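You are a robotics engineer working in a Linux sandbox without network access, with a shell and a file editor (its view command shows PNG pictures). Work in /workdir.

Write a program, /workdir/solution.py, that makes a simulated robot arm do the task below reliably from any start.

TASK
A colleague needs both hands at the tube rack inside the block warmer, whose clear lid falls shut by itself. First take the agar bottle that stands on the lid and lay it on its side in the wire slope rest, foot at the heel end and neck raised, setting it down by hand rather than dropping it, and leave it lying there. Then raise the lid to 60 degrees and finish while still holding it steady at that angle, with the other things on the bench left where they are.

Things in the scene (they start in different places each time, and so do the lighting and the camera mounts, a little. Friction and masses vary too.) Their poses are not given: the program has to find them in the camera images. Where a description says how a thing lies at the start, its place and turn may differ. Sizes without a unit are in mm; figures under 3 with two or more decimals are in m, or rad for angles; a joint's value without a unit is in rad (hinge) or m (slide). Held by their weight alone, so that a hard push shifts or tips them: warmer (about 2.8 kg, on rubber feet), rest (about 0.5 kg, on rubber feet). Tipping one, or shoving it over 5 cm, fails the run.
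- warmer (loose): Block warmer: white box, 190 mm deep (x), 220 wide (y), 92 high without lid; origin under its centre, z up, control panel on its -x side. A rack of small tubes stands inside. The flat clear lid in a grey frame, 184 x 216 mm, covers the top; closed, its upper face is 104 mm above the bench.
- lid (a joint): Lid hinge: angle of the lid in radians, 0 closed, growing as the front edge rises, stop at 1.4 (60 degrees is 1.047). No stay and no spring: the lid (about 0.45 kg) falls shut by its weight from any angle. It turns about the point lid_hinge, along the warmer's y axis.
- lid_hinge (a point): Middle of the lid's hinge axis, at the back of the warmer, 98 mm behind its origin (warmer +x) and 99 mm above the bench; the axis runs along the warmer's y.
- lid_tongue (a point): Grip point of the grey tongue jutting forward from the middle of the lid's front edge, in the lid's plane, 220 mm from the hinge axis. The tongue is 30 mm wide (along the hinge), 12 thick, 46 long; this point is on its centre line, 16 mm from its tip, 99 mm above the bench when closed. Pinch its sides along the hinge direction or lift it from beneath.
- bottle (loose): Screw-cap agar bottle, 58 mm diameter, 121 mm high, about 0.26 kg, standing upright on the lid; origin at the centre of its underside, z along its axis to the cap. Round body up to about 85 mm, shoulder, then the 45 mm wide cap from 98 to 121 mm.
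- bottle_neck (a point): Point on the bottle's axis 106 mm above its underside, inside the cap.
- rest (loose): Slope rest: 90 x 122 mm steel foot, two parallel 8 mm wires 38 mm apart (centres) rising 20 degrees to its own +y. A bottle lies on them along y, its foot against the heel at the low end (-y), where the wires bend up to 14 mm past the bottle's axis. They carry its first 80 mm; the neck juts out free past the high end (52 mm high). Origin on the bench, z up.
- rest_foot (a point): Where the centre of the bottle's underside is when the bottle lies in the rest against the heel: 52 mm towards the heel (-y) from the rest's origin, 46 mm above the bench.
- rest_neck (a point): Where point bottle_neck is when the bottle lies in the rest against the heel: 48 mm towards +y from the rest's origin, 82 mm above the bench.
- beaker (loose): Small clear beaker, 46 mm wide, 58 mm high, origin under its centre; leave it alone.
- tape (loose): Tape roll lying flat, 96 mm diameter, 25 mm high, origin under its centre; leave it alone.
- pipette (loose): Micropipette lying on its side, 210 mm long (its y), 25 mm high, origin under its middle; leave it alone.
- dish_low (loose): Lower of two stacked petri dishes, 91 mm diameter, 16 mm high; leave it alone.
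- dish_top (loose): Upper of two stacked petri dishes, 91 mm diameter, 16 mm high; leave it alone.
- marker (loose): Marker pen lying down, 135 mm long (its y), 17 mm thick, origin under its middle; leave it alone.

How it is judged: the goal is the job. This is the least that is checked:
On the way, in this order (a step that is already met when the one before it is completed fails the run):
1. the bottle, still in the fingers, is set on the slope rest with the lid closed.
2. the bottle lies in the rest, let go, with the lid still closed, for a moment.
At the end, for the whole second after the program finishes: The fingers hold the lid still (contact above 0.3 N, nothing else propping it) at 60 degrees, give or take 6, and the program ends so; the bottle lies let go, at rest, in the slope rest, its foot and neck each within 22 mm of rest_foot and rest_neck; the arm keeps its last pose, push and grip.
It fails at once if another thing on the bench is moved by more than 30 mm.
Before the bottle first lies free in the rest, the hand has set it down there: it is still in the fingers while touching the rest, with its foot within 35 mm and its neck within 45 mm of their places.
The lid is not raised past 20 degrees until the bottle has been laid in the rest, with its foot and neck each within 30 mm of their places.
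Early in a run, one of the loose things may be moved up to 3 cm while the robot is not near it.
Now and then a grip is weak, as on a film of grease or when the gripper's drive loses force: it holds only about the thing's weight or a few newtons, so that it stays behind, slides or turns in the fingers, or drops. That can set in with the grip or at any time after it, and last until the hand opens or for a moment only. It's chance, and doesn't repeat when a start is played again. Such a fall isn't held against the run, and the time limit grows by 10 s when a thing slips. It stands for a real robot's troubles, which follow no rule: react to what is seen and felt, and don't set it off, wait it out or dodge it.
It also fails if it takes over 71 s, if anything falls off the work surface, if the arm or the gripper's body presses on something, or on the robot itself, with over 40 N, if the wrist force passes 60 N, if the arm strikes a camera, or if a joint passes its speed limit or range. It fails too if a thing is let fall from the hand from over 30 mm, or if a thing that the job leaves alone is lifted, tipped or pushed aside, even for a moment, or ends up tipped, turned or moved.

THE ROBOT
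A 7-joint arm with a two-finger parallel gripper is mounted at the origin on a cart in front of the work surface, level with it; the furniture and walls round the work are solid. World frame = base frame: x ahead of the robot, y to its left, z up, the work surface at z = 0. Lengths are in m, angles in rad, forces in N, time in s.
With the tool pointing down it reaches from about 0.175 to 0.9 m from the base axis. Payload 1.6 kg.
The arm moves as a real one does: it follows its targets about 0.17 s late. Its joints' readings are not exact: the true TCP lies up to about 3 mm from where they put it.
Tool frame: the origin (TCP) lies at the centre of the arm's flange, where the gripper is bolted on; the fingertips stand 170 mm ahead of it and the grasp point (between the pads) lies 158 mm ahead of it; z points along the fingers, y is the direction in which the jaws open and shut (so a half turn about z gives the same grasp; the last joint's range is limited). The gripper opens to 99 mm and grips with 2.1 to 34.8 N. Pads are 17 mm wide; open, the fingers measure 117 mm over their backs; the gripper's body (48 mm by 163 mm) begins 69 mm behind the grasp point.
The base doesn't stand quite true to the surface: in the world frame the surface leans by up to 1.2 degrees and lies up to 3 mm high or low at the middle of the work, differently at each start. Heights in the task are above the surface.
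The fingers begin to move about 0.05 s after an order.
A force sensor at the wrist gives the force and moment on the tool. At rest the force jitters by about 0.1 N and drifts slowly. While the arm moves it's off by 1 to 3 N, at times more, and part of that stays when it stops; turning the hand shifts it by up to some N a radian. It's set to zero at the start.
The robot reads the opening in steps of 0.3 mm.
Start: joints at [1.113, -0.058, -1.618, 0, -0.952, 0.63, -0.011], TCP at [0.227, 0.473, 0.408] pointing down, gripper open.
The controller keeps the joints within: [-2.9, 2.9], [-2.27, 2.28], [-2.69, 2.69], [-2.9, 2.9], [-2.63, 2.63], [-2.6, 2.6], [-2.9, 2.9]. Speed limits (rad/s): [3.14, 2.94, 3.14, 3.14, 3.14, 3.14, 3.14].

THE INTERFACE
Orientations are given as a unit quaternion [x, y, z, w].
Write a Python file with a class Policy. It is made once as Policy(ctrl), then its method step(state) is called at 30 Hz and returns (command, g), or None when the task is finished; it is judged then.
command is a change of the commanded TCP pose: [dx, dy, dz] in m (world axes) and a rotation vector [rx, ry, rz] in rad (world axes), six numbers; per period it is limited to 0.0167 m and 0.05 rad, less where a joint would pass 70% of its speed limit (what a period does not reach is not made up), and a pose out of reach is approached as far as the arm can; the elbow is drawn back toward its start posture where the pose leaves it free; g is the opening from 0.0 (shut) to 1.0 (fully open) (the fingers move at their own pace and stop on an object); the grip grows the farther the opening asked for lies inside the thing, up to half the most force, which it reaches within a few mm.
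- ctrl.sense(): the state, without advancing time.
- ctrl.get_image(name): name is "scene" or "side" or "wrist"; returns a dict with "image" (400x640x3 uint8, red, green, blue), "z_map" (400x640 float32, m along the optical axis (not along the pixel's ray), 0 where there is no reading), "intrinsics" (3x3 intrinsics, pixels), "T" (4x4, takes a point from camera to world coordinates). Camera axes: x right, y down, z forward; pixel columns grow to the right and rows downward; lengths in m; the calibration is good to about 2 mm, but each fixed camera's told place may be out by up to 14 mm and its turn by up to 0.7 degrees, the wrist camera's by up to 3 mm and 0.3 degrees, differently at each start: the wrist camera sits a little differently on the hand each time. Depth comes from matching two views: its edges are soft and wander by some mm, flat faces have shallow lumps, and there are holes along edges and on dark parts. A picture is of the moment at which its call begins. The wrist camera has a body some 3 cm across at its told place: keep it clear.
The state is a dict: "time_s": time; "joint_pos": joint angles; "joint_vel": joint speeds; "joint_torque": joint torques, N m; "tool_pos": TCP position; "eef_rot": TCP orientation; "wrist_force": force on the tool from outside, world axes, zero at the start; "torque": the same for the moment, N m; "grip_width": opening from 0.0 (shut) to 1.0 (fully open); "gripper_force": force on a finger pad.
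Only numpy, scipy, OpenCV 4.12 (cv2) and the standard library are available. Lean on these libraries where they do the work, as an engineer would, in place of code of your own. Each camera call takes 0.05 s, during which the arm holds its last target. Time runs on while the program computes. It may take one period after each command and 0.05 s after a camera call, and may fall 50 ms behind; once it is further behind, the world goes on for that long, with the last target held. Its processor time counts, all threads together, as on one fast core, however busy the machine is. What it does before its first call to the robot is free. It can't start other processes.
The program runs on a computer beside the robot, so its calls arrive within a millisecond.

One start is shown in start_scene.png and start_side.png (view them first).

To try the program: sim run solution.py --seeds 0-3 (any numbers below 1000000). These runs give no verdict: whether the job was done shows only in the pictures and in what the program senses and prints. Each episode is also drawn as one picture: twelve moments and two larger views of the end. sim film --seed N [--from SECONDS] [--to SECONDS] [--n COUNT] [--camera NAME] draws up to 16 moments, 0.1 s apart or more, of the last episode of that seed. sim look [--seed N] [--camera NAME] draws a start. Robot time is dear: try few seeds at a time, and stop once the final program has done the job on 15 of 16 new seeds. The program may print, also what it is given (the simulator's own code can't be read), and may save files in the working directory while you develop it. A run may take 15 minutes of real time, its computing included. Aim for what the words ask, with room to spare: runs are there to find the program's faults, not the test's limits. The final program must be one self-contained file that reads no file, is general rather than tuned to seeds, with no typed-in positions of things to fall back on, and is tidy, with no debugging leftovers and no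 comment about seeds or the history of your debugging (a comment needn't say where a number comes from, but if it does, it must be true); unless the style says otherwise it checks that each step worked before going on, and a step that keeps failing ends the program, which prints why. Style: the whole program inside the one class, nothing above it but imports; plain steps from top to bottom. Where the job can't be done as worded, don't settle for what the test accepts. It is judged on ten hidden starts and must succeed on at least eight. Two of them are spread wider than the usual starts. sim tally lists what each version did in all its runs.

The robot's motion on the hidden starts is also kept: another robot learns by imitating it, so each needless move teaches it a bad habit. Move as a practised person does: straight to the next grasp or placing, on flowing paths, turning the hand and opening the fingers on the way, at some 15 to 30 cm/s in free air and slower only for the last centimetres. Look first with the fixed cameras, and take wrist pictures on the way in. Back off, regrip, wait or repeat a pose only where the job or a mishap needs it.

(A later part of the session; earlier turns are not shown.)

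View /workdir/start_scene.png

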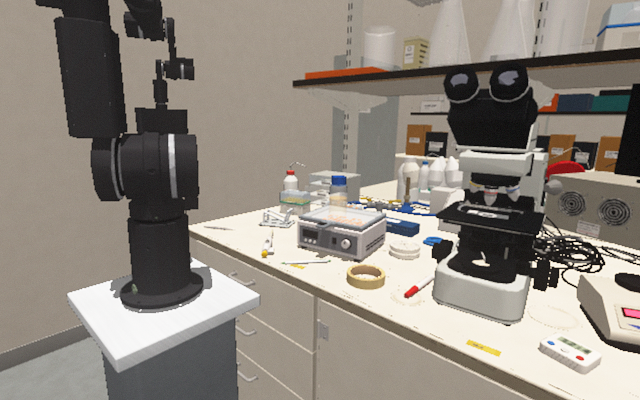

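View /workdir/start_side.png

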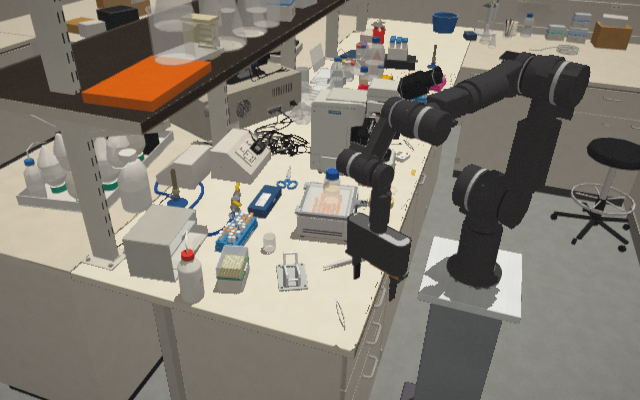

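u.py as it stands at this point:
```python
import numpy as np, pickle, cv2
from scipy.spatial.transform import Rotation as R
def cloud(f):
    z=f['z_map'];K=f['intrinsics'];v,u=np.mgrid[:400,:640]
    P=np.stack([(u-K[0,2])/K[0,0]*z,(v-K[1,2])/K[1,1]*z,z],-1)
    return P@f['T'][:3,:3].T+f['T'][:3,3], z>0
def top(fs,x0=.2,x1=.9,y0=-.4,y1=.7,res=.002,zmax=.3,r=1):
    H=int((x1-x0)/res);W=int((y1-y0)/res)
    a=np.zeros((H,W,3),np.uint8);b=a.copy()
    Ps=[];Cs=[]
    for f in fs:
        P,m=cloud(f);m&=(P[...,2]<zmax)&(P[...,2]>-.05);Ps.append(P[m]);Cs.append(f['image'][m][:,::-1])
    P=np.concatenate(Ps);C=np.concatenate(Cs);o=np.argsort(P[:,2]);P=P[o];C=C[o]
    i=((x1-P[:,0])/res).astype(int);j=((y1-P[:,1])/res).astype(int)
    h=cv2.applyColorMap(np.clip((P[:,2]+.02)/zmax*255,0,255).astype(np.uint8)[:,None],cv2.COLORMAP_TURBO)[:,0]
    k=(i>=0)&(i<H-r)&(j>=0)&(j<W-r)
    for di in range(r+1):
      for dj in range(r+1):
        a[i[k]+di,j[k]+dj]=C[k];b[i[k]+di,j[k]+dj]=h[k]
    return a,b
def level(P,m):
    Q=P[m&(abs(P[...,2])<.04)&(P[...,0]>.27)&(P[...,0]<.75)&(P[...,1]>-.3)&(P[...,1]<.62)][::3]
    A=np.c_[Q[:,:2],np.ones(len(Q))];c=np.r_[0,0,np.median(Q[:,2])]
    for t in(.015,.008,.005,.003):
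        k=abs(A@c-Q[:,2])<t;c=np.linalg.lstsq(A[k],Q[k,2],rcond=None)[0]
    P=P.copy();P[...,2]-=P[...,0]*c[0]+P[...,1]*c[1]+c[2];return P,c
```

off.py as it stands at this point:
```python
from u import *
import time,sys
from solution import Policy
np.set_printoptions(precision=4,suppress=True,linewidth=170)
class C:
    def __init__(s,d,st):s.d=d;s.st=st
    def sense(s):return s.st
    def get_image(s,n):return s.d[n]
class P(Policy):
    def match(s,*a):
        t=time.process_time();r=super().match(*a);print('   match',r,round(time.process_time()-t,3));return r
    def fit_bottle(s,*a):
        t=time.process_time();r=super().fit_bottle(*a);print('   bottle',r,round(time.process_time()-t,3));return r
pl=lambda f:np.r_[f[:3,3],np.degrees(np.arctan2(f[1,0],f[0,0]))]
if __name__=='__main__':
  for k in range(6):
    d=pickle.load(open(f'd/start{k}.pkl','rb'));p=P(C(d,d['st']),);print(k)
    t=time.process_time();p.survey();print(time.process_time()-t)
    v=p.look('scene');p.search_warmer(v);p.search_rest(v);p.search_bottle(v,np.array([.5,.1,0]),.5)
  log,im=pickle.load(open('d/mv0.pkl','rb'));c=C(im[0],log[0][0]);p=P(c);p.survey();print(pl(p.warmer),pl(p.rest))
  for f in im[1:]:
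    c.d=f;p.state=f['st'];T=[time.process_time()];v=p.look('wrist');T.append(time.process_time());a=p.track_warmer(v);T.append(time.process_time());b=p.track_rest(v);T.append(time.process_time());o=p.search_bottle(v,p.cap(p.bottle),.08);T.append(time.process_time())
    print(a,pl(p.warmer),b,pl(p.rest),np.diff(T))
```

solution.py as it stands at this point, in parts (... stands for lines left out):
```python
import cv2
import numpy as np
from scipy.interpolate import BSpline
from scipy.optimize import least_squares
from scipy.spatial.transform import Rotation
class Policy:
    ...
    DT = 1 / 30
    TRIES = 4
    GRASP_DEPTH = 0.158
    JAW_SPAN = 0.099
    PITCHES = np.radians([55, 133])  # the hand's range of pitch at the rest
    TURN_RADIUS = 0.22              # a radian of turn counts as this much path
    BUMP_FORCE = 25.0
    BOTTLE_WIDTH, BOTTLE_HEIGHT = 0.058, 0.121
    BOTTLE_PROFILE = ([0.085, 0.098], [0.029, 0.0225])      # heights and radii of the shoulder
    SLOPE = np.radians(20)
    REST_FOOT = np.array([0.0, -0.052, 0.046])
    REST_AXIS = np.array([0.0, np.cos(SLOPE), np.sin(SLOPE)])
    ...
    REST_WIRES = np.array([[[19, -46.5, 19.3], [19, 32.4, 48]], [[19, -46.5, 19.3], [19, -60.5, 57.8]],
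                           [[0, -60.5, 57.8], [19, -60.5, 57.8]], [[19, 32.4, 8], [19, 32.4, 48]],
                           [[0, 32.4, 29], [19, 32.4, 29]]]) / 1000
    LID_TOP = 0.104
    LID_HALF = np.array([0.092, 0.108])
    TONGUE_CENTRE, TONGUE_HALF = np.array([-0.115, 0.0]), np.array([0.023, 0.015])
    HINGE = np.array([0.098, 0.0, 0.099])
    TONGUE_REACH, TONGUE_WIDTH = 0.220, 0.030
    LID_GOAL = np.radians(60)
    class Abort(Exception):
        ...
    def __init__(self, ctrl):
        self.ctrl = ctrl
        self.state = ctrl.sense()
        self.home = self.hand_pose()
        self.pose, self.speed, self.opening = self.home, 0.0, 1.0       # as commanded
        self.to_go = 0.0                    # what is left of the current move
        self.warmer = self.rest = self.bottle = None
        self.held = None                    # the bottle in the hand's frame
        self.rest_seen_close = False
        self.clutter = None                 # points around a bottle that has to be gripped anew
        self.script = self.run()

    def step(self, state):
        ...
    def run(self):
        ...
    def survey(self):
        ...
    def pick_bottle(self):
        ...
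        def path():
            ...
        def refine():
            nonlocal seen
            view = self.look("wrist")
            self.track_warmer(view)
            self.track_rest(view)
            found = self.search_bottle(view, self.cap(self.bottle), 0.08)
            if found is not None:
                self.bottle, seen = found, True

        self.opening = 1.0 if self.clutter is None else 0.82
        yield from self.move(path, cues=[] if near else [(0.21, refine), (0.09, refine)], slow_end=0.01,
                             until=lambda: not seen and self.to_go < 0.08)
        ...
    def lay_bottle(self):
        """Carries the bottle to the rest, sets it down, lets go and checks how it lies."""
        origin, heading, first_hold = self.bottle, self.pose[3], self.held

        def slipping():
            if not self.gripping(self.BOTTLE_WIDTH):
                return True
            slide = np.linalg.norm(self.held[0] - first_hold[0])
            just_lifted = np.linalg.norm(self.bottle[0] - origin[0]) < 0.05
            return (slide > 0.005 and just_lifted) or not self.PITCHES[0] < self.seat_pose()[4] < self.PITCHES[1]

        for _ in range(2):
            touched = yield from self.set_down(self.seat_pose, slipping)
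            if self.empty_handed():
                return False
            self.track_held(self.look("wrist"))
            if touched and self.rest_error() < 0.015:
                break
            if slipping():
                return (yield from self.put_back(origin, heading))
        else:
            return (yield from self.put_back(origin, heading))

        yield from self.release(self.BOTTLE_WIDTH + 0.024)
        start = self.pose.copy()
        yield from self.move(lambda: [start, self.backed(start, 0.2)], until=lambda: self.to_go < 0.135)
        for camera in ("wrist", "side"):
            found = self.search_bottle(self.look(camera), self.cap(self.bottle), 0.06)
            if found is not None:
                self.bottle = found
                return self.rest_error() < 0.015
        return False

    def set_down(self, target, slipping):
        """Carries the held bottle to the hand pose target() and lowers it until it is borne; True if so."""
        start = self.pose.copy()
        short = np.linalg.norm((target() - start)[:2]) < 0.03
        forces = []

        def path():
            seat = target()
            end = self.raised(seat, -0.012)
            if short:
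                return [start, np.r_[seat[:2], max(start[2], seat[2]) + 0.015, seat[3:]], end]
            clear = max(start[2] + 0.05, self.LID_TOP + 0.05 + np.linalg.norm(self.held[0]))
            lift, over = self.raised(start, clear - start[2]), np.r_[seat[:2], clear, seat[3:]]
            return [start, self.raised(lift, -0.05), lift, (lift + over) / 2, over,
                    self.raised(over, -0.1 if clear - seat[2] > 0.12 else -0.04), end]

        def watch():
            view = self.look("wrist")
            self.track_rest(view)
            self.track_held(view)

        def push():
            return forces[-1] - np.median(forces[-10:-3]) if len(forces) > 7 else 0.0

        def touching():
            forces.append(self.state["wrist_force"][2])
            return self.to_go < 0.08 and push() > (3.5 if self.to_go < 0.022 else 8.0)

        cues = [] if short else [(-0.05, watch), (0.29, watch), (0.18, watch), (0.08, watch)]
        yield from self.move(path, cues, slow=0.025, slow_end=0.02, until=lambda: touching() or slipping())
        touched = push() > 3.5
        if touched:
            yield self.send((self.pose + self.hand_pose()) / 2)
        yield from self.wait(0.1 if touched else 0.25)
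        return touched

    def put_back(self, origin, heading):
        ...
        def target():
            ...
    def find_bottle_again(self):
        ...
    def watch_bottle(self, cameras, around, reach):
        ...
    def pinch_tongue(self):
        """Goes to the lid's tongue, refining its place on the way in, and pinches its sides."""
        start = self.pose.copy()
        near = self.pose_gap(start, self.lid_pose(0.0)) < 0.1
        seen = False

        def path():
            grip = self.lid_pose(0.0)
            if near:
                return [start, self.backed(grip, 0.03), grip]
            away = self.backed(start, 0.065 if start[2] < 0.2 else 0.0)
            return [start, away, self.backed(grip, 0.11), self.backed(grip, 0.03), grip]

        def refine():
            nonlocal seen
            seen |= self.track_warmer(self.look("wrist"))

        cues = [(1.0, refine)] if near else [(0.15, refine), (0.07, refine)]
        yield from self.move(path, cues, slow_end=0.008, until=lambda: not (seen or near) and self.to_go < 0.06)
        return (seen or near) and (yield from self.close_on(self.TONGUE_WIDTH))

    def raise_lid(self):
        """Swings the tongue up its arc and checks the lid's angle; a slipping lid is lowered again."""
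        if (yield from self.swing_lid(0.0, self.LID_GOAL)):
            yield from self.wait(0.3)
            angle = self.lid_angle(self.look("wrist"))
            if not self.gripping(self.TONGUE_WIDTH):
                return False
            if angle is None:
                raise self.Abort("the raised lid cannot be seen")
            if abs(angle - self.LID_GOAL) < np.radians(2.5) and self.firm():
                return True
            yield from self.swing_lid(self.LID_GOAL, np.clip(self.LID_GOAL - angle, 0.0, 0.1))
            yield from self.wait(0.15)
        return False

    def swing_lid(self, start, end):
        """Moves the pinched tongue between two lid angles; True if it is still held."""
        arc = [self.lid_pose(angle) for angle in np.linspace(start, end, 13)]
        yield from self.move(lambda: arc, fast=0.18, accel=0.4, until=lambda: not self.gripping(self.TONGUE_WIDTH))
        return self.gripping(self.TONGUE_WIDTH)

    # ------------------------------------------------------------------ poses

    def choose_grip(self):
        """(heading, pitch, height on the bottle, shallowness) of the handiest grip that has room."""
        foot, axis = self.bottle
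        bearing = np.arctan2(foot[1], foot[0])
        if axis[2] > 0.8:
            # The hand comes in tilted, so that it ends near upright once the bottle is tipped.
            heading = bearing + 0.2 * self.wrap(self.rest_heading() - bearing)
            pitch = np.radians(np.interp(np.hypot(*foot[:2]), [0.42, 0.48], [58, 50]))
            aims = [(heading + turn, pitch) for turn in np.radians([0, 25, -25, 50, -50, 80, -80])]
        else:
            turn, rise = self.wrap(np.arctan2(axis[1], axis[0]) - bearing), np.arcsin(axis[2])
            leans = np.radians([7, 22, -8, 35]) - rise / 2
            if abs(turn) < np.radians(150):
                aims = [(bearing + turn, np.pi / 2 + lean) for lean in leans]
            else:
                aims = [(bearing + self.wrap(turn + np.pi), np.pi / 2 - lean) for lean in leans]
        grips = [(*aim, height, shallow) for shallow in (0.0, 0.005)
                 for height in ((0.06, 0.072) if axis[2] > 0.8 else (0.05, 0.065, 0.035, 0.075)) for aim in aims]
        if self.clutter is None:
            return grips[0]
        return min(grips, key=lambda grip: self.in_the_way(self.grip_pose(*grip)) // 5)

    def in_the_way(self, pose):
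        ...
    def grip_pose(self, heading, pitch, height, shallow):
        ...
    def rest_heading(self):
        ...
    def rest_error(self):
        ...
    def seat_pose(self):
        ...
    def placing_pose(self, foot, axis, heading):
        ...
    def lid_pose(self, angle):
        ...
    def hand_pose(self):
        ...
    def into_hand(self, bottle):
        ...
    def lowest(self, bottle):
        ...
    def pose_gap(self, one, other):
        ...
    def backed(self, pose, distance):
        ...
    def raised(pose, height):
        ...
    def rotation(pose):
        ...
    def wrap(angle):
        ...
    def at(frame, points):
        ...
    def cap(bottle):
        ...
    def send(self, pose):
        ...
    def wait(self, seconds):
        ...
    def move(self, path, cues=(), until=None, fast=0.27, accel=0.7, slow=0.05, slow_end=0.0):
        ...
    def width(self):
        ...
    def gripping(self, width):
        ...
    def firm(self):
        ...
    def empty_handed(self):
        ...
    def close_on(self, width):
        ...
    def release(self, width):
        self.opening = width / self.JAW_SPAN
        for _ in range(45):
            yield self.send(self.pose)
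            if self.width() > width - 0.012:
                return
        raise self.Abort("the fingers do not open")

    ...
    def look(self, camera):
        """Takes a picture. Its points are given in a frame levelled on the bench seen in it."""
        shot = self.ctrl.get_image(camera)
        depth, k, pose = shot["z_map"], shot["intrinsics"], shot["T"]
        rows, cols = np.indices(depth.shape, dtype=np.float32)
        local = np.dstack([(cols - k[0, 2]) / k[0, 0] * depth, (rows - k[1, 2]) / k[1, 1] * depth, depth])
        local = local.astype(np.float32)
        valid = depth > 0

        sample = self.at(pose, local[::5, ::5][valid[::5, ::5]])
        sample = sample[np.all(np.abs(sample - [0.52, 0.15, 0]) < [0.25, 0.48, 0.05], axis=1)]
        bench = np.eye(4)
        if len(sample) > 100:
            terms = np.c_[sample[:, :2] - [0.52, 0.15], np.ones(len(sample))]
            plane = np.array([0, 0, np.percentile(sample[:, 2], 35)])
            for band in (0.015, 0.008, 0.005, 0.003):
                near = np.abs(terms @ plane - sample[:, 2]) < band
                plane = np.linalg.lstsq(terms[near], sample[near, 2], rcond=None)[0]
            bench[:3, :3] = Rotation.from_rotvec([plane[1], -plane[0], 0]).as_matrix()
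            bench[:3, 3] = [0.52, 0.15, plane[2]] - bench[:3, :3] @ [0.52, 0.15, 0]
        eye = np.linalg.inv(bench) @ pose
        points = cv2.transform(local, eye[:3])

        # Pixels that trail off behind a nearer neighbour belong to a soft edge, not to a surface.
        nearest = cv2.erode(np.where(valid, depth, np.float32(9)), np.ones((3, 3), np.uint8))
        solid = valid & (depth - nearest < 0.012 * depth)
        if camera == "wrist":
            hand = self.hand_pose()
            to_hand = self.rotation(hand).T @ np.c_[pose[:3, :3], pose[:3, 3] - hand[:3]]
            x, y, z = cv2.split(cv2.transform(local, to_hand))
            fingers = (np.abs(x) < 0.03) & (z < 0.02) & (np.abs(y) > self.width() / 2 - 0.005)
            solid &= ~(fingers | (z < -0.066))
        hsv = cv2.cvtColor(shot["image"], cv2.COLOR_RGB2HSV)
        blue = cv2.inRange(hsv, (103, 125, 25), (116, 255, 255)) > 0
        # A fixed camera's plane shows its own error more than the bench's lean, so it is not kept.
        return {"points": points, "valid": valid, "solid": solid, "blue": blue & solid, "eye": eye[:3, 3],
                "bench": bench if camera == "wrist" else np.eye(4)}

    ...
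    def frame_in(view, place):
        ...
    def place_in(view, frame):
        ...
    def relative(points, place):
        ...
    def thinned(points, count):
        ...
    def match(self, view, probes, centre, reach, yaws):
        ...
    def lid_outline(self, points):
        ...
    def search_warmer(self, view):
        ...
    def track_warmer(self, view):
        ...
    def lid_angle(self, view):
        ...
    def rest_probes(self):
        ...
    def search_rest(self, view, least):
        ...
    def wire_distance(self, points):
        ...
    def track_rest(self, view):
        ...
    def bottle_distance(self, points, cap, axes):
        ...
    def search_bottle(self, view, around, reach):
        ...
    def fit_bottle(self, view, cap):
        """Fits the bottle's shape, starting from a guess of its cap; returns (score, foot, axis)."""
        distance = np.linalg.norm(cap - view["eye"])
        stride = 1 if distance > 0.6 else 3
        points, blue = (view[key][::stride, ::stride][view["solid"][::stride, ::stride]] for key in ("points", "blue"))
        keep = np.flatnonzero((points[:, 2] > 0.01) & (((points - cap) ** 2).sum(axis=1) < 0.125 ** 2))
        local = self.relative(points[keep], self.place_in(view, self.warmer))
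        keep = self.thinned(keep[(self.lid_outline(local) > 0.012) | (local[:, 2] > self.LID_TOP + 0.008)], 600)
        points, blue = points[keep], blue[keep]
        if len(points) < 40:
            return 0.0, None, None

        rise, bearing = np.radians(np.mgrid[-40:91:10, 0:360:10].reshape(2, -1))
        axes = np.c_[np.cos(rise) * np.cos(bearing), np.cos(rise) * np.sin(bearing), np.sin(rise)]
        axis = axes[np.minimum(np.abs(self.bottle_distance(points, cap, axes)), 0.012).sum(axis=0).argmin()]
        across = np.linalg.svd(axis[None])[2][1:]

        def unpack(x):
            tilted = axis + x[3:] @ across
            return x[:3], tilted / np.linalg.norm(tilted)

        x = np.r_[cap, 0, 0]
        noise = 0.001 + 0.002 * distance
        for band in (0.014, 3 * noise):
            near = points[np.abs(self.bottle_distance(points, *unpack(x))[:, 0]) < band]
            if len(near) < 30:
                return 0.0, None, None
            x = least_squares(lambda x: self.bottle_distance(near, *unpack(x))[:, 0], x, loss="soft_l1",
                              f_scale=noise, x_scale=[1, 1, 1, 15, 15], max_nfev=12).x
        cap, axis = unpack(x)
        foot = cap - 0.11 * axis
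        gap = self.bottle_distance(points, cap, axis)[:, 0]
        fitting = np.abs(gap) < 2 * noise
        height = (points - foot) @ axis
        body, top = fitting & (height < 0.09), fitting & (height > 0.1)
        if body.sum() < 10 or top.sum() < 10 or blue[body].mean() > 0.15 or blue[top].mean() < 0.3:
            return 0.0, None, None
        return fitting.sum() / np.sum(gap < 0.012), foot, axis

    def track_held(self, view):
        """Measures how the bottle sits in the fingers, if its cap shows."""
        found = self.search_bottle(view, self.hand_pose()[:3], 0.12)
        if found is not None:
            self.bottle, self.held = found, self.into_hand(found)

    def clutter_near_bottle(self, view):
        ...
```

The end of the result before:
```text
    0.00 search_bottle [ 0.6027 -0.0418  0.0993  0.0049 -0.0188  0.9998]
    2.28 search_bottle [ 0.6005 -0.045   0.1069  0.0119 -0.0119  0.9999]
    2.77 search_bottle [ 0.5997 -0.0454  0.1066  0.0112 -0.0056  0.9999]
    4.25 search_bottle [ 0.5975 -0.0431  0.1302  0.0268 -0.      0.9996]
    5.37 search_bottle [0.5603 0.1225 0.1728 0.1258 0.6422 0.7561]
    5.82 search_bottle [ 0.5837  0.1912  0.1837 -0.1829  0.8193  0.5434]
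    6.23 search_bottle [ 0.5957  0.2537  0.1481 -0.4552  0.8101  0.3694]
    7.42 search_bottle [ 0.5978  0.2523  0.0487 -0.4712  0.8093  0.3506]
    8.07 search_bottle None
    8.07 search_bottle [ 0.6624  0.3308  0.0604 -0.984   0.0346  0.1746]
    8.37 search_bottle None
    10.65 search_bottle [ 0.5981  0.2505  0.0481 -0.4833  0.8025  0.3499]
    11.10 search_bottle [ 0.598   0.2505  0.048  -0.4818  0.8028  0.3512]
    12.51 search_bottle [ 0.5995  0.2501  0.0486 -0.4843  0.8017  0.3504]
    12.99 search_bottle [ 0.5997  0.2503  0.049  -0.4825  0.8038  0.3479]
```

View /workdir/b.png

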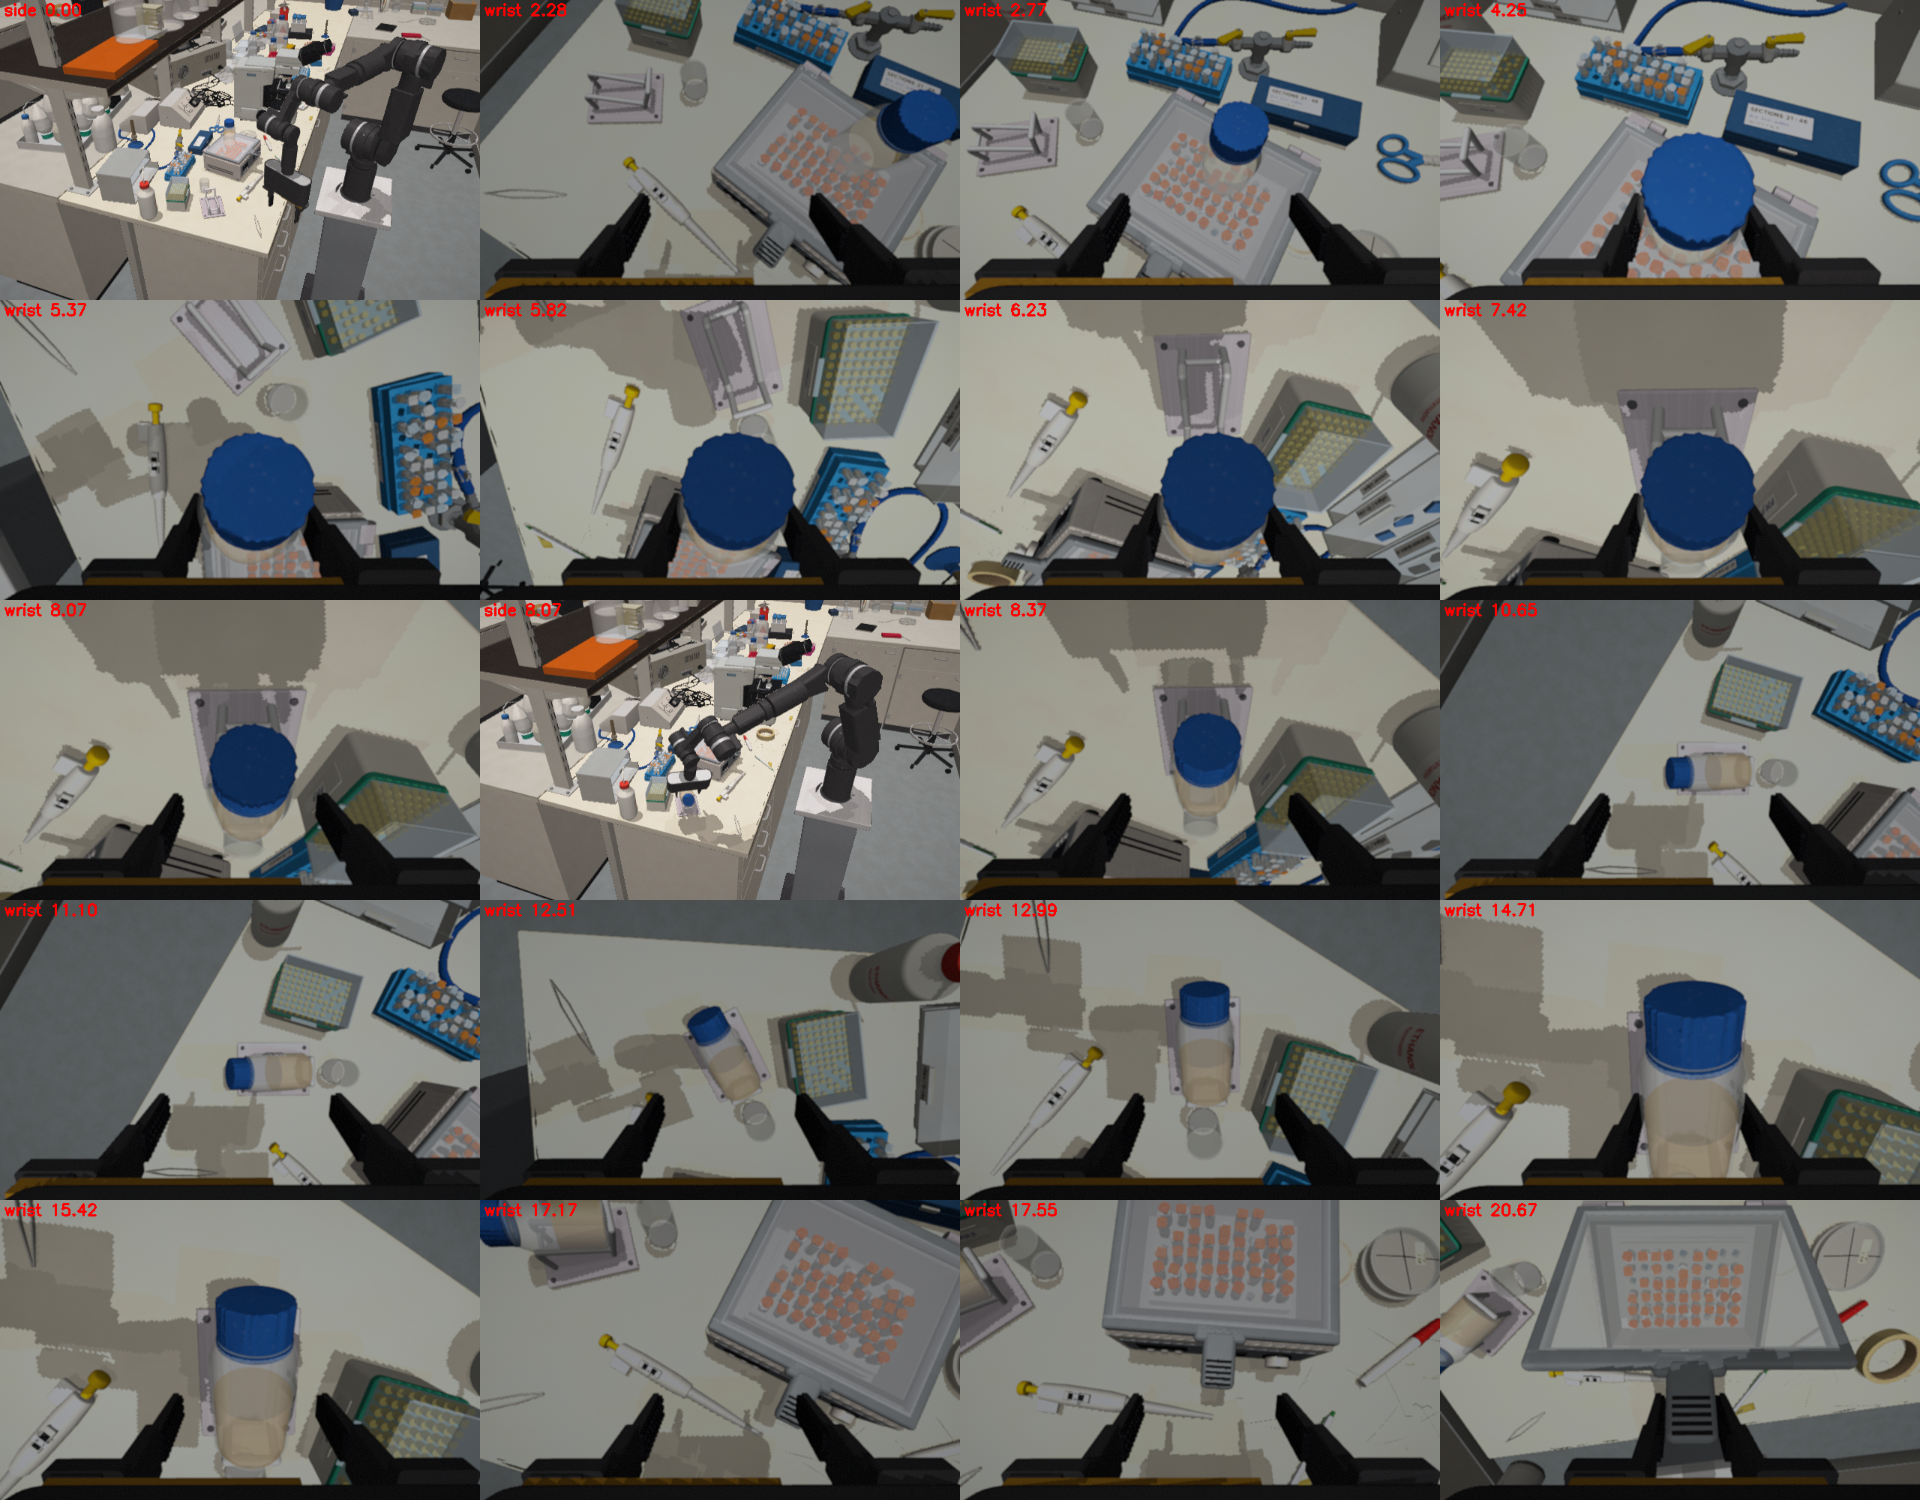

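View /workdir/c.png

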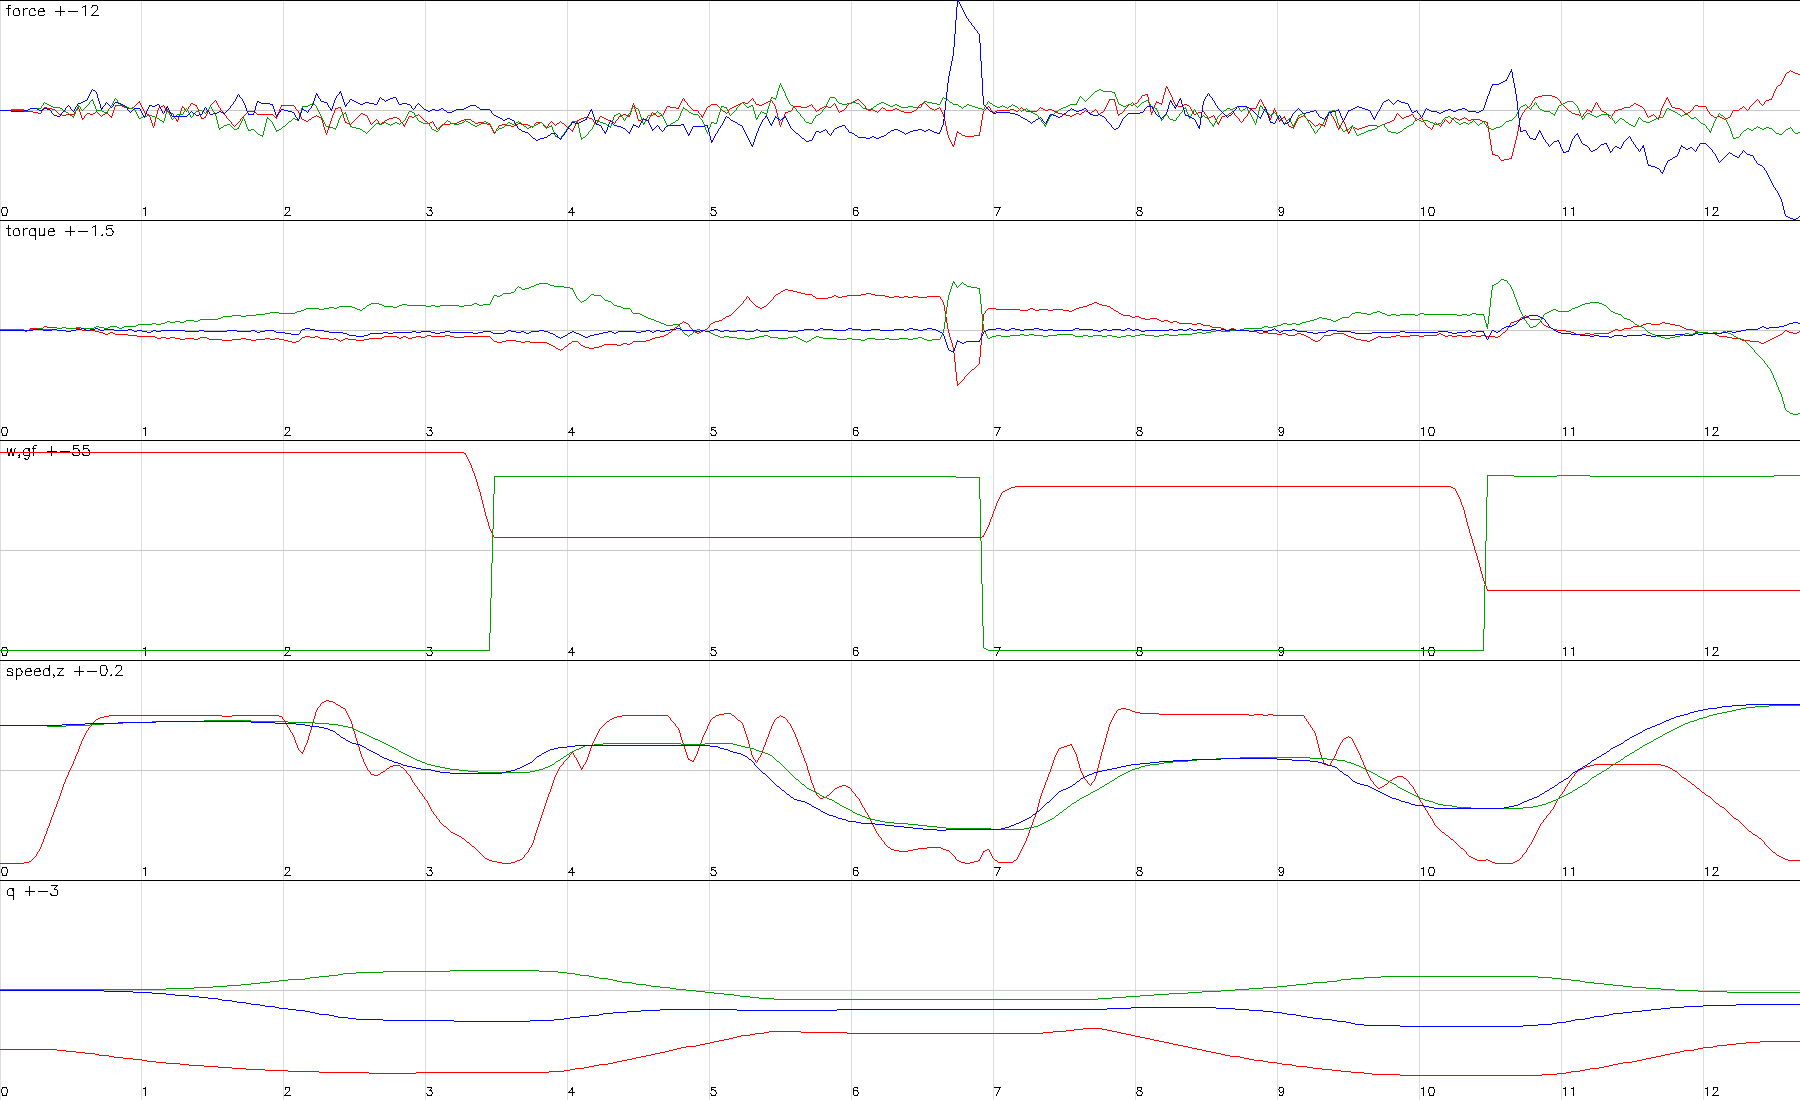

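```bash
cd /workdir; python3 - <<'E'
s=open('solution.py').read()
def rep(a,b):
    global s
    assert s.count(a)==1,a
    s=s.replace(a,b)
rep('''"blue": blue & solid, "eye": eye[:3, 3],
                "bench": bench if camera == "wrist" else np.eye(4)}
''','''"blue": blue & solid, "depth": depth,
                "eye": eye[:3, 3], "projection": k @ np.linalg.inv(eye)[:3],
                "bench": bench if camera == "wrist" else np.eye(4)}

    @staticmethod
    def seen_through(view, points):
        """For each point, whether the camera sees past it, so that nothing can be there."""
        u, v, z = np.moveaxis(points @ view["projection"][:, :3].T + view["projection"][:, 3], -1, 0)
        z = np.maximum(z, 0.01)
        rows, cols = np.rint(v / z).astype(int), np.rint(u / z).astype(int)
        height, width = view["depth"].shape
        inside = (rows >= 0) & (rows < height) & (cols >= 0) & (cols < width)
        return inside & (view["depth"][rows % height, cols % width] > z)
''')
rep('''        axis = axes[np.minimum(np.abs(self.bottle_distance(points, cap, axes)), 0.012).sum(axis=0).argmin()]
''','''        cores = cap - np.linspace(0.02, 0.1, 5)[:, None, None] * axes
        possible = ~self.seen_through(view, cores).any(axis=0) & (cores[-1, :, 2] > 0.0)
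        if not possible.any():
            return 0.0, None, None
        axes = axes[possible]
        axis = axes[np.minimum(np.abs(self.bottle_distance(points, cap, axes)), 0.012).sum(axis=0).argmin()]
''')
rep('''        return fitting.sum() / np.sum(gap < 0.012), foot, axis
''','''        if self.seen_through(view, foot + np.linspace(0.015, 0.1, 8)[:, None] * axis).sum() > 1:
            return 0.0, None, None
        return fitting.sum() / np.sum(gap < 0.012), foot, axis
''')
rep("self.release(self.BOTTLE_WIDTH + 0.024)","self.release(self.BOTTLE_WIDTH + 0.017)")
rep("if self.width() > width - 0.012:","if self.width() > width - 0.009:")
rep('''        forces = []

        def path():
            seat = target()''','''        forces = []
        rest_seen = False

        def path():
            seat = target()''')
rep('''            view = self.look("wrist")
            self.track_rest(view)
            self.track_held(view)
''','''            nonlocal rest_seen
            view = self.look("wrist")
            rest_seen |= self.track_rest(view) and self.to_go < 0.25
            self.track_held(view)
''')
rep("[(-0.05, watch), (0.29, watch), (0.18, watch), (0.08, watch)]","[(-0.05, watch), (0.25, watch), (0.15, watch), (0.09, lambda: rest_seen or watch())]")
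a=s.index("    def raise_lid");b=s.index("    # ------------------------------------------------------------------ poses")
s=s[:a]+'''    def raise_lid(self):
        """Swings the tongue up its arc and checks the lid's angle; a slipping lid is lowered again."""
        self.give = np.zeros(5)
        if not (yield from self.swing_lid(0.0, self.LID_GOAL)):
            return False
        for tick in range(45):
            strain = self.give_way()
            yield self.send(self.lid_pose(self.LID_GOAL) + self.give)
            if tick > 10 and strain < 2.0:
                break
        angle = self.lid_angle(self.look("wrist"))
        yield self.send(self.pose)
        if not self.gripping(self.TONGUE_WIDTH):
            return False
        if angle is None:
            raise self.Abort("the raised lid cannot be seen")
        if abs(angle - self.LID_GOAL) < np.radians(2.5) and self.firm():
            return True
        yield from self.swing_lid(self.LID_GOAL, np.clip(self.LID_GOAL - angle, 0.0, 0.1))
        yield from self.wait(0.15)
        return False

    def swing_lid(self, start, end):
        """Moves the pinched tongue between two lid angles; True if it is still held."""
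        arc = np.array([self.lid_pose(angle) for angle in np.linspace(start, end, 13)])

        def path():
            self.give_way()
            return arc + self.give

        yield from self.move(path, fast=0.18, accel=0.4, until=lambda: not self.gripping(self.TONGUE_WIDTH))
        return self.gripping(self.TONGUE_WIDTH)

    def give_way(self):
        """Yields a little to force beyond the lid's weight, so as not to drag the warmer; returns that excess."""
        force = self.state["wrist_force"] - self.free_force
        excess = max(np.linalg.norm(force) - 3.5, 0.0)
        self.give[:3] = np.clip(self.give[:3] + 0.0006 * self.DT * force * excess / (excess + 3.5), -0.005, 0.005)
        return excess

'''+s[b:]
rep('''        return (seen or near) and (yield from self.close_on(self.TONGUE_WIDTH))''','''        self.free_force = self.state["wrist_force"].copy()
        return (seen or near) and (yield from self.close_on(self.TONGUE_WIDTH))''')
rep('''        self.script = self.run()''','''        self.free_force = np.zeros(3)       # the wrist's reading with nothing in the hand
        self.give = np.zeros(5)             # how far the hand has yielded from the lid's arc
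        self.script = self.run()''')
open('solution.py','w').write(s)
E
cat > rp.py <<'E'
from u import *
import glob,time
from solution import Policy
from off import C,pl
np.set_printoptions(precision=3,suppress=True,linewidth=170)
for fn in sorted(glob.glob('d/run_*.pkl')):
    log,ims=pickle.load(open(fn,'rb'));c=C({},log[0][0]);p=Policy(c);print(fn);out=[]
    for n,f,st,w,r in ims:
        c.d={n:f};p.state=st;v=p.look(n);p.warmer=w if w is not None else p.search_warmer(v)
        t=time.process_time();b=p.search_bottle(v,np.array([.5,.15,.1]),.6);t=time.process_time()-t
        out.append('%s%.1f:'%(n[0],st['time_s'])+('None' if b is None else '%d,%d,%d/%d'%(*(b[0]*1000),np.degrees(np.arcsin(b[1][2]))))+('(%.2f)'%t if t>.04 else ''))
    print('  ',' '.join(out))
E
OMP_NUM_THREADS=1 python3 rp.py
```

```text
d/run_01d0.pkl
   s0.0:640,144,106/87 w1.9:626,137,109/89(0.05) w2.3:626,136,109/89(0.08) w3.8:623,139,132/89(0.10) w4.6:540,225,170/57(0.15) w5.0:494,271,184/37(0.04) w5.5:468,317,144/21(0.05) w6.6:468,316,53/20 w7.3:470,312,51/20 w8.6:468,309,51/20 w9.0:None w12.1:None
d/run_0c69.pkl
   s0.0:556,-92,102/83 w2.3:561,-89,103/88 w2.8:561,-89,103/88 w4.3:559,-88,116/89 w4.6:556,-66,138/87 w6.2:563,-89,103/88 w6.6:562,-89,103/88 w7.5:562,-86,127/89(0.04) w8.5:535,110,167/53 w8.9:539,207,180/33 w9.4:547,275,141/21 w10.5:548,277,46/20 w11.2:548,273,44/20 w12.8:None w13.2:None w16.3:None
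d/run_2235.pkl
   s0.0:586,-131,100/85(0.04) w2.5:590,-136,101/88 w3.0:590,-137,101/89 w4.5:589,-134,124/88 w5.8:515,141,172/47 w6.2:483,249,182/32 w6.7:473,321,142/23 w7.9:471,320,48/20 w8.5:471,317,46/20 w10.5:None w10.9:None w14.0:None
d/run_625c.pkl
   s0.0:580,-90,100/88(0.04) w2.3:590,-89,103/89(0.06) w2.8:590,-90,102/88 w4.4:587,-81,119/88(0.04) w5.3:510,74,175/52(0.06) w5.8:488,151,185/33(0.09) w6.2:478,208,133/20 w8.1:481,203,45/19 w9.4:480,204,44/19 w9.8:None w12.9:481,204,46/20
d/run_8d65.pkl
   s0.0:611,14,99/88 w2.1:591,-2,102/89(0.10) w2.6:592,-3,102/89(0.06) w4.1:590,-1,125/89(0.05) w5.0:510,124,167/54(0.18) w5.4:488,187,180/35(0.12) w5.9:476,242,145/22(0.04) w7.0:476,240,48/20(0.06) w7.7:477,238,47/20(0.06) w9.4:474,237,45/20 w9.8:None w12.9:473,237,45/20
d/run_99ff.pkl
   s0.0:601,12,101/88 w2.1:599,17,104/89(0.10) w2.6:599,16,104/88(0.04) w4.0:596,19,128/88(0.06) w4.6:557,71,164/61(0.15) w5.1:546,103,180/36(0.14) w5.5:542,130,140/20(0.05) w6.7:540,127,45/19 w7.4:538,125,43/20(0.07) w8.4:538,124,44/19 w8.8:538,124,44/19 w11.9:537,125,45/19
d/run_aef5.pkl
   s0.0:None s0.0:594,-38,102/89 w2.2:582,-35,104/89 w2.7:582,-35,104/89 w4.2:580,-31,127/89(0.05) w5.0:527,86,167/55 w5.5:513,149,180/35 w5.9:509,205,141/20 w7.1:510,204,46/19 w7.7:510,200,44/20 w9.1:None w9.4:None w12.6:None
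d/run_c153.pkl
   s0.0:583,-15,99/86(0.04) w2.1:586,-18,106/89(0.08) w2.6:586,-18,106/89(0.04) w4.2:581,-14,123/88(0.11) w5.1:521,73,176/53(0.16) w5.5:504,120,185/35 w6.0:498,159,137/21(0.07) w8.0:499,155,49/20(0.09) w9.2:497,152,49/20 w9.6:None w12.7:498,155,51/21
d/run_e4f4.pkl
   s0.0:564,19,105/88 w2.0:561,0,104/89 w2.5:560,0,104/89(0.07) w4.0:558,2,127/88(0.07) w4.7:513,146,167/55(0.12) w5.2:500,233,182/34(0.13) w5.6:495,298,134/20 w6.8:493,295,42/19 w7.5:493,294,42/19 w9.2:None w9.6:None w12.7:None
d/run_e867.pkl
   s0.0:602,-41,99/88(0.06) w2.3:600,-45,106/89(0.14) w2.8:599,-45,106/89(0.08) w4.2:597,-43,130/88(0.06) w5.4:560,122,172/49(0.20) w5.8:583,191,183/32(0.10) w6.2:595,253,148/21(0.08) w7.4:597,252,48/20 w8.1:598,252,48/20(0.05) s8.1:None(0.06) w8.4:598,252,48/20(0.10) w10.7:598,250,48/20(0.12) w11.1:597,250,48/20(0.12) w12.5:599,250,48/20(0.09) w13.0:599,250,49/20 w14.7:597,252,49/20(0.07) w15.4:599,250,48/20 w17.2:597,249,47/21(0.04) w17.6:None w20.7:None
```

```bash
cd /workdir; python3 - <<'E'
s=open('solution.py').read()
def rep(a,b):
    global s
    assert s.count(a)==1,a
    s=s.replace(a,b)
rep('''        origin, heading, first_hold = self.bottle, self.pose[3], self.held
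''','''        origin, picked_at, first_hold = self.bottle, self.pose.copy(), self.held
''')
rep('''            slide = np.linalg.norm(self.held[0] - first_hold[0])
            just_lifted = np.linalg.norm(self.bottle[0] - origin[0]) < 0.05
            return (slide > 0.005 and just_lifted) or not self.PITCHES[0] < self.seat_pose()[4] < self.PITCHES[1]
''','''            weak = not self.firm() or np.linalg.norm(self.held[0] - first_hold[0]) > 0.006
            just_lifted = self.pose_gap(self.pose, picked_at) < 0.07
            return (weak and just_lifted) or not self.PITCHES[0] < self.seat_pose()[4] < self.PITCHES[1]
''')
s=s.replace("self.put_back(origin, heading))","self.put_back(origin, picked_at[3]))")
rep("(-0.05, watch)","(-0.035, watch)")
rep('''        if found is not None:
            self.bottle, self.held = found, self.into_hand(found)
''','''        if found is not None:
            self.bottle, self.held = found, self.into_hand(found)
        else:
            turn = self.rotation(hand)
            self.bottle = hand[:3] + turn @ self.held[0], turn @ self.held[1]
''')
rep('''        found = self.search_bottle(view, self.hand_pose()[:3], 0.12)''','''        hand = self.hand_pose()
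        found = self.search_bottle(view, hand[:3], 0.12)''')
rep("Measures how the bottle sits in the fingers, if its cap shows.","Measures how the bottle sits in the fingers; if its cap is hidden, it is taken to sit as before.")
open('solution.py','w').write(s)
E
cat > inj.py <<'E'

_P2=Policy
class Policy(_P2):
    n=0;t0=None;was=False
    def step(s,st):
        r=super().step(st)
        if r is None:return r
        c,g=r;closed=g<.4
        if closed and not s.was:s.t0=st['time_s'];kind='B' if g>.2 else 'L';s.cnt=getattr(s,'cnt',{});s.cnt[kind]=s.cnt.get(kind,0)+1;s.kind=kind;s.w0=None
        s.was=closed
        if closed and s.cnt[s.kind]==1 and s.kind in FAULT:
            a,b,d=FAULT[s.kind];t=st['time_s']-s.t0
            if a<t<b:
                if s.w0 is None:s.w0=st['grip_width'];s.say('INJECT')
                g=s.w0+d/99
        return c,g
E
mk(){ (cat solution.py devtail.py inj.py; echo "FAULT=$2") > $1.py; }
mk f1 "{'B':(1.0,1.25,6),'L':(1.5,1.7,6)}"; mk f2 "{'B':(2.0,2.25,6),'L':(.45,9,3)}"; mk f3 "{'B':(1.0,9,1.2),'L':(1.,9,.1)}"
for p in "f1 10" "f2 11" "f3 12"; do set -- $p; sim run $1.py --seeds $2; done > o.txt;  grep -v "track_warmer\|track_rest" o.txt
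```

```text
seed 10: ran (26.34 s, 0.06 s of it while the program computed)
  peaks (forces smoothed over 0.04 s; joint_speed as a share of its limit): {'wrist_N': 8.05, 'joint_speed': 0.51}
  printed:
    id cdf8
    0.00 search_bottle None
    0.00 search_bottle [ 0.53   -0.1156  0.1013  0.0123 -0.0068  0.9999]
    0.00 survey [542. -84. -15.] [436. 346.  20.] [ 0.53   -0.1156  0.1013]
    0.00 choose_grip [0.2122 0.8727 0.06   0.    ]
    2.39 search_bottle [ 0.5286 -0.1183  0.1027  0.0191 -0.0099  0.9998]
    2.88 search_bottle [ 0.5289 -0.1187  0.1027  0.0165 -0.0062  0.9998]
    3.96 into_hand [0.7382 0.7744] 139.1
    3.96 == pick_bottle True w57.0 gf17.4 [ 1.1  1.2 -0.9]
    4.33 search_bottle [ 0.5278 -0.1148  0.121   0.0217 -0.0091  0.9997]
    4.33 into_hand [0.312  0.7914] 139.1
    4.64 INJECT
    5.28 == set_down False w42.2 gf16.3 [0.9 0.9 0.4]
    5.28 search_bottle [ 0.4821 -0.002   0.1159 -0.0234  0.5137  0.8577]
    5.28 into_hand [42.1463 37.5613] 142.3
    5.69 search_bottle [ 0.5028  0.0293  0.12   -0.2474  0.2048  0.947 ]
    5.69 into_hand [28.0004 49.3249] 166.8
    5.78 search_bottle [ 0.516   0.0398  0.1352 -0.3446  0.0913  0.9343]
    5.78 into_hand [21.704  51.6204] 175.6
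    7.22 search_bottle [ 0.5182 -0.0395  0.1555 -0.2009  0.2617  0.944 ]
    7.22 into_hand [25.2145 50.3909] 170.6
    8.38 == set_down True w41.1 gf16.7 [1.4 2.8 6.9]
    8.68 == put_back False w93.5 gf0.0 [1.  0.9 0.1]
    8.68 == lay_bottle False w93.5 gf0.0 [1.  0.9 0.1]
    8.88 search_bottle [ 0.5431 -0.1498  0.1047 -0.0724  0.0469  0.9963]
    9.19 search_bottle [ 0.5443 -0.1475  0.1048 -0.1001  0.0098  0.9949]
    9.19 == watch_bottle True w98.9 gf0.1 [1.1 0.9 0.1]
    9.19 == find_bottle_again None w98.9 gf0.1 [1.1 0.9 0.1]
    9.19 choose_grip [0.1776 0.8727 0.06   0.    ]
    9.44 search_bottle [ 0.5445 -0.1475  0.1062 -0.1305  0.0779  0.9884]
    9.99 search_bottle [ 0.5444 -0.1511  0.1043 -0.075   0.0394  0.9964]
    11.04 into_hand [0.0565 0.5647] 143.8
    11.04 == pick_bottle True w56.7 gf17.4 [ 0.7  0.9 -0. ]
    11.41 search_bottle [ 0.5415 -0.1437  0.1203  0.031   0.0018  0.9995]
    11.41 into_hand [-2.6708  4.8186] 138.5
    12.76 search_bottle [0.4572 0.1298 0.1717 0.1374 0.7171 0.6833]
    12.76 into_hand [-2.991   5.0283] 138.8
    13.18 search_bottle [ 0.4521  0.213   0.1779 -0.1536  0.8619  0.4832]
    13.18 into_hand [-2.8844  4.8851] 138.7
    14.53 == set_down True w56.7 gf17.4 [ 4.  -2.4  7. ]
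    14.53 search_bottle [ 0.4527  0.2631  0.0505 -0.3422  0.8701  0.3547]
    14.53 into_hand [-2.7813  4.8005] 138.8
    14.53 rest_error 2.9
    15.14 search_bottle [ 0.4551  0.2616  0.0482 -0.3375  0.8705  0.3581]
    15.14 rest_error 1.2
    15.14 == lay_bottle True w75.0 gf0.0 [ 1.5 -3.4 -0.6]
    18.29 == pinch_tongue True w29.8 gf17.4 [-0.9 -0.5  1.6]
    19.49 INJECT
    19.82 == raise_lid False w23.1 gf0.0 [1.6 1.6 1.4]
    22.09 == pinch_tongue True w29.8 gf17.4 [-1.4 -0.7  2.1]
    24.96 lid_angle 59.2
    25.04 == raise_lid True w29.8 gf17.4 [ 1.4 -1.6 -4. ]
    Done: the bottle lies in the rest and the lid is held open.
seed 10 drawn, picture: /workdir/pics/film_18_10.png
1 run
seed 11: ran (12.34 s, 0.16 s of it while the program computed)
  peaks (forces smoothed over 0.04 s; joint_speed as a share of its limit): {'wrist_N': 3.84, 'joint_speed': 0.3}
  printed:
    id 6761
    0.00 search_bottle None
    0.00 search_bottle [ 0.5693 -0.0019  0.1009 -0.0035 -0.0059  1.    ]
    0.00 survey [570. -56.   5.] [532. 330.   4.] [ 0.5693 -0.0019  0.1009]
    0.00 choose_grip [0.3254 0.8727 0.06   0.    ]
    2.11 search_bottle [ 0.5755 -0.0068  0.1004 -0.0079  0.012   0.9999]
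    2.59 search_bottle [ 0.5757 -0.0066  0.0996 -0.0114  0.0161  0.9998]
    3.67 into_hand [0.542 0.814] 140.3
    3.67 == pick_bottle True w56.7 gf17.4 [-2.9 -0.  -2.6]
    4.04 search_bottle [ 0.5754 -0.0062  0.1178 -0.0071  0.0173  0.9998]
    4.04 into_hand [0.0437 0.867 ] 140.2
    5.12 search_bottle [0.5155 0.1777 0.1737 0.2697 0.6517 0.7089]
    5.12 into_hand [0.0513 0.867 ] 140.0
    5.34 INJECT
    5.54 search_bottle [0.5046 0.2652 0.089  0.0788 0.8789 0.4704]
    5.54 into_hand [-32.253   89.3805] 140.3
    6.03 == set_down False w33.0 gf0.0 [0.5 1.5 0.2]
    6.03 == lay_bottle False w33.0 gf0.0 [0.5 1.5 0.2]
    6.22 search_bottle None
    6.22 == watch_bottle False w62.1 gf0.0 [ 0.7  1.6 -0.1]
    7.97 search_bottle [ 0.7791  0.1833  0.0315 -0.0508 -0.9667 -0.251 ]
    8.38 search_bottle None
    8.38 search_bottle None
    8.38 search_bottle None
    8.38 == watch_bottle False w98.9 gf0.0 [-1.3 -0.7 -0.6]
    10.26 search_bottle None
    10.26 search_bottle [0.8035 0.0717 0.029  0.1504 0.9885 0.0173]
    10.62 search_bottle [ 0.8123  0.0833  0.0358  0.0427  0.9887 -0.1437]
    10.94 search_bottle None
    10.94 search_bottle None
    10.94 == watch_bottle False w98.9 gf0.0 [ 0.1 -0.1 -0.1]
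    Stopped: the bottle is lost from sight
seed 11 drawn, picture: /workdir/pics/film_19_11.png
1 run
seed 12: ran (36.88 s, 0.38 s of it while the program computed)
  peaks (forces smoothed over 0.04 s; joint_speed as a share of its limit): {'wrist_N': 20.21, 'joint_speed': 0.53}
  printed:
    id 0e81
    0.00 search_bottle [0.6027 0.1122 0.0995 0.0284 0.0076 0.9996]
    0.00 survey [574. 120.  -5.] [484. 354.  12.] [0.6027 0.1122 0.0995]
    0.00 choose_grip [0.5033 0.8727 0.06   0.    ]
    1.82 search_bottle [ 0.5925  0.1082  0.1071 -0.0108  0.0009  0.9999]
    2.31 search_bottle [ 0.5925  0.1086  0.1074 -0.0152 -0.001   0.9999]
    3.39 into_hand [0.6345 0.777 ] 140.7
    3.39 == pick_bottle True w57.0 gf17.4 [-0.1  0.6 -1.2]
    3.76 search_bottle [ 0.5905  0.1097  0.1256 -0.0092  0.0085  0.9999]
    3.76 into_hand [0.4321 0.3773] 140.5
    4.08 INJECT
    4.74 search_bottle [ 0.5403  0.1819  0.1318 -0.4144  0.8931  0.1753]
    4.74 into_hand [10.8448 74.378 ] 106.8
    6.19 search_bottle None
    8.11 == set_down False w58.0 gf0.0 [ 0.  -0.3  0.4]
    8.11 search_bottle [ 0.5283  0.4315  0.0264  0.0002 -0.9999  0.0126]
    8.11 into_hand [ 23.7278 100.914 ] -93.4
    8.53 search_bottle None
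    10.88 search_bottle None
    11.29 search_bottle None
    12.47 == set_down False w33.0 gf0.0 [1.4 1.3 0.3]
    12.47 == lay_bottle False w33.0 gf0.0 [1.4 1.3 0.3]
    12.68 search_bottle None
    12.68 == watch_bottle False w62.1 gf0.0 [1.4 1.3 0.1]
    15.19 search_bottle [ 0.5291  0.436   0.0264 -0.0053 -0.9999  0.0109]
    15.64 search_bottle [ 0.529   0.4362  0.026  -0.0026 -0.9999  0.0163]
    15.64 == watch_bottle True w98.9 gf0.0 [-0.1  0.5  0.1]
    15.64 == find_bottle_again None w98.9 gf0.0 [-0.1  0.5  0.1]
    15.64 choose_grip [-1.5734  1.6848  0.035   0.    ]
    17.64 search_bottle [ 0.5315  0.4347  0.0261 -0.002  -0.9999  0.014 ]
    18.12 search_bottle [ 0.5317  0.4335  0.0262 -0.0077 -0.9999  0.0151]
    19.14 into_hand [-24.7057  -2.7411] 97.4
    19.14 == pick_bottle True w55.6 gf17.4 [ 0.  -1.2  6.7]
    19.51 search_bottle [ 0.5317  0.4322  0.0438 -0.0181 -0.9998  0.0017]
    19.51 into_hand [-25.4777  -2.6758] 96.5
    22.06 search_bottle [0.4586 0.3377 0.1814 0.6241 0.7389 0.2538]
    22.06 into_hand [-25.5391  -2.6957] 96.6
    22.48 search_bottle [0.4622 0.325  0.1714 0.257  0.9239 0.2834]
    22.48 into_hand [-25.8015   0.8166] 95.7
    22.76 search_bottle [ 0.4665  0.3196  0.1501 -0.007   0.9471  0.3208]
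    22.76 into_hand [-25.7312   0.799 ] 95.8
    23.91 == set_down True w55.1 gf17.4 [-5.2 -6.8 17.5]
    23.91 search_bottle [ 0.4654  0.3178  0.0447 -0.0733  0.9326  0.3534]
    23.91 into_hand [-26.1033   0.1609] 97.0
    23.91 rest_error 4.9
    24.52 search_bottle [ 0.4664  0.3146  0.0441 -0.1085  0.9371  0.3317]
    24.52 rest_error 2.8
    24.52 == lay_bottle True w75.0 gf0.0 [-0.3  0.1 -0.6]
    27.24 == pinch_tongue True w29.8 gf17.4 [-2.4  1.9  1.7]
    27.94 INJECT
    29.48 lid_angle 59.9
    31.52 == raise_lid False w30.1 gf2.9 [-2.2 -1.1  5.5]
    32.64 == pinch_tongue True w29.8 gf17.4 [-0.7  2.1 -2.1]
    35.44 lid_angle 60.2
    35.52 == raise_lid True w29.8 gf17.4 [-0.1 -1.6 -2.9]
    Done: the bottle lies in the rest and the lid is held open.
seed 12 drawn, picture: /workdir/pics/film_20_12.png
1 run
```

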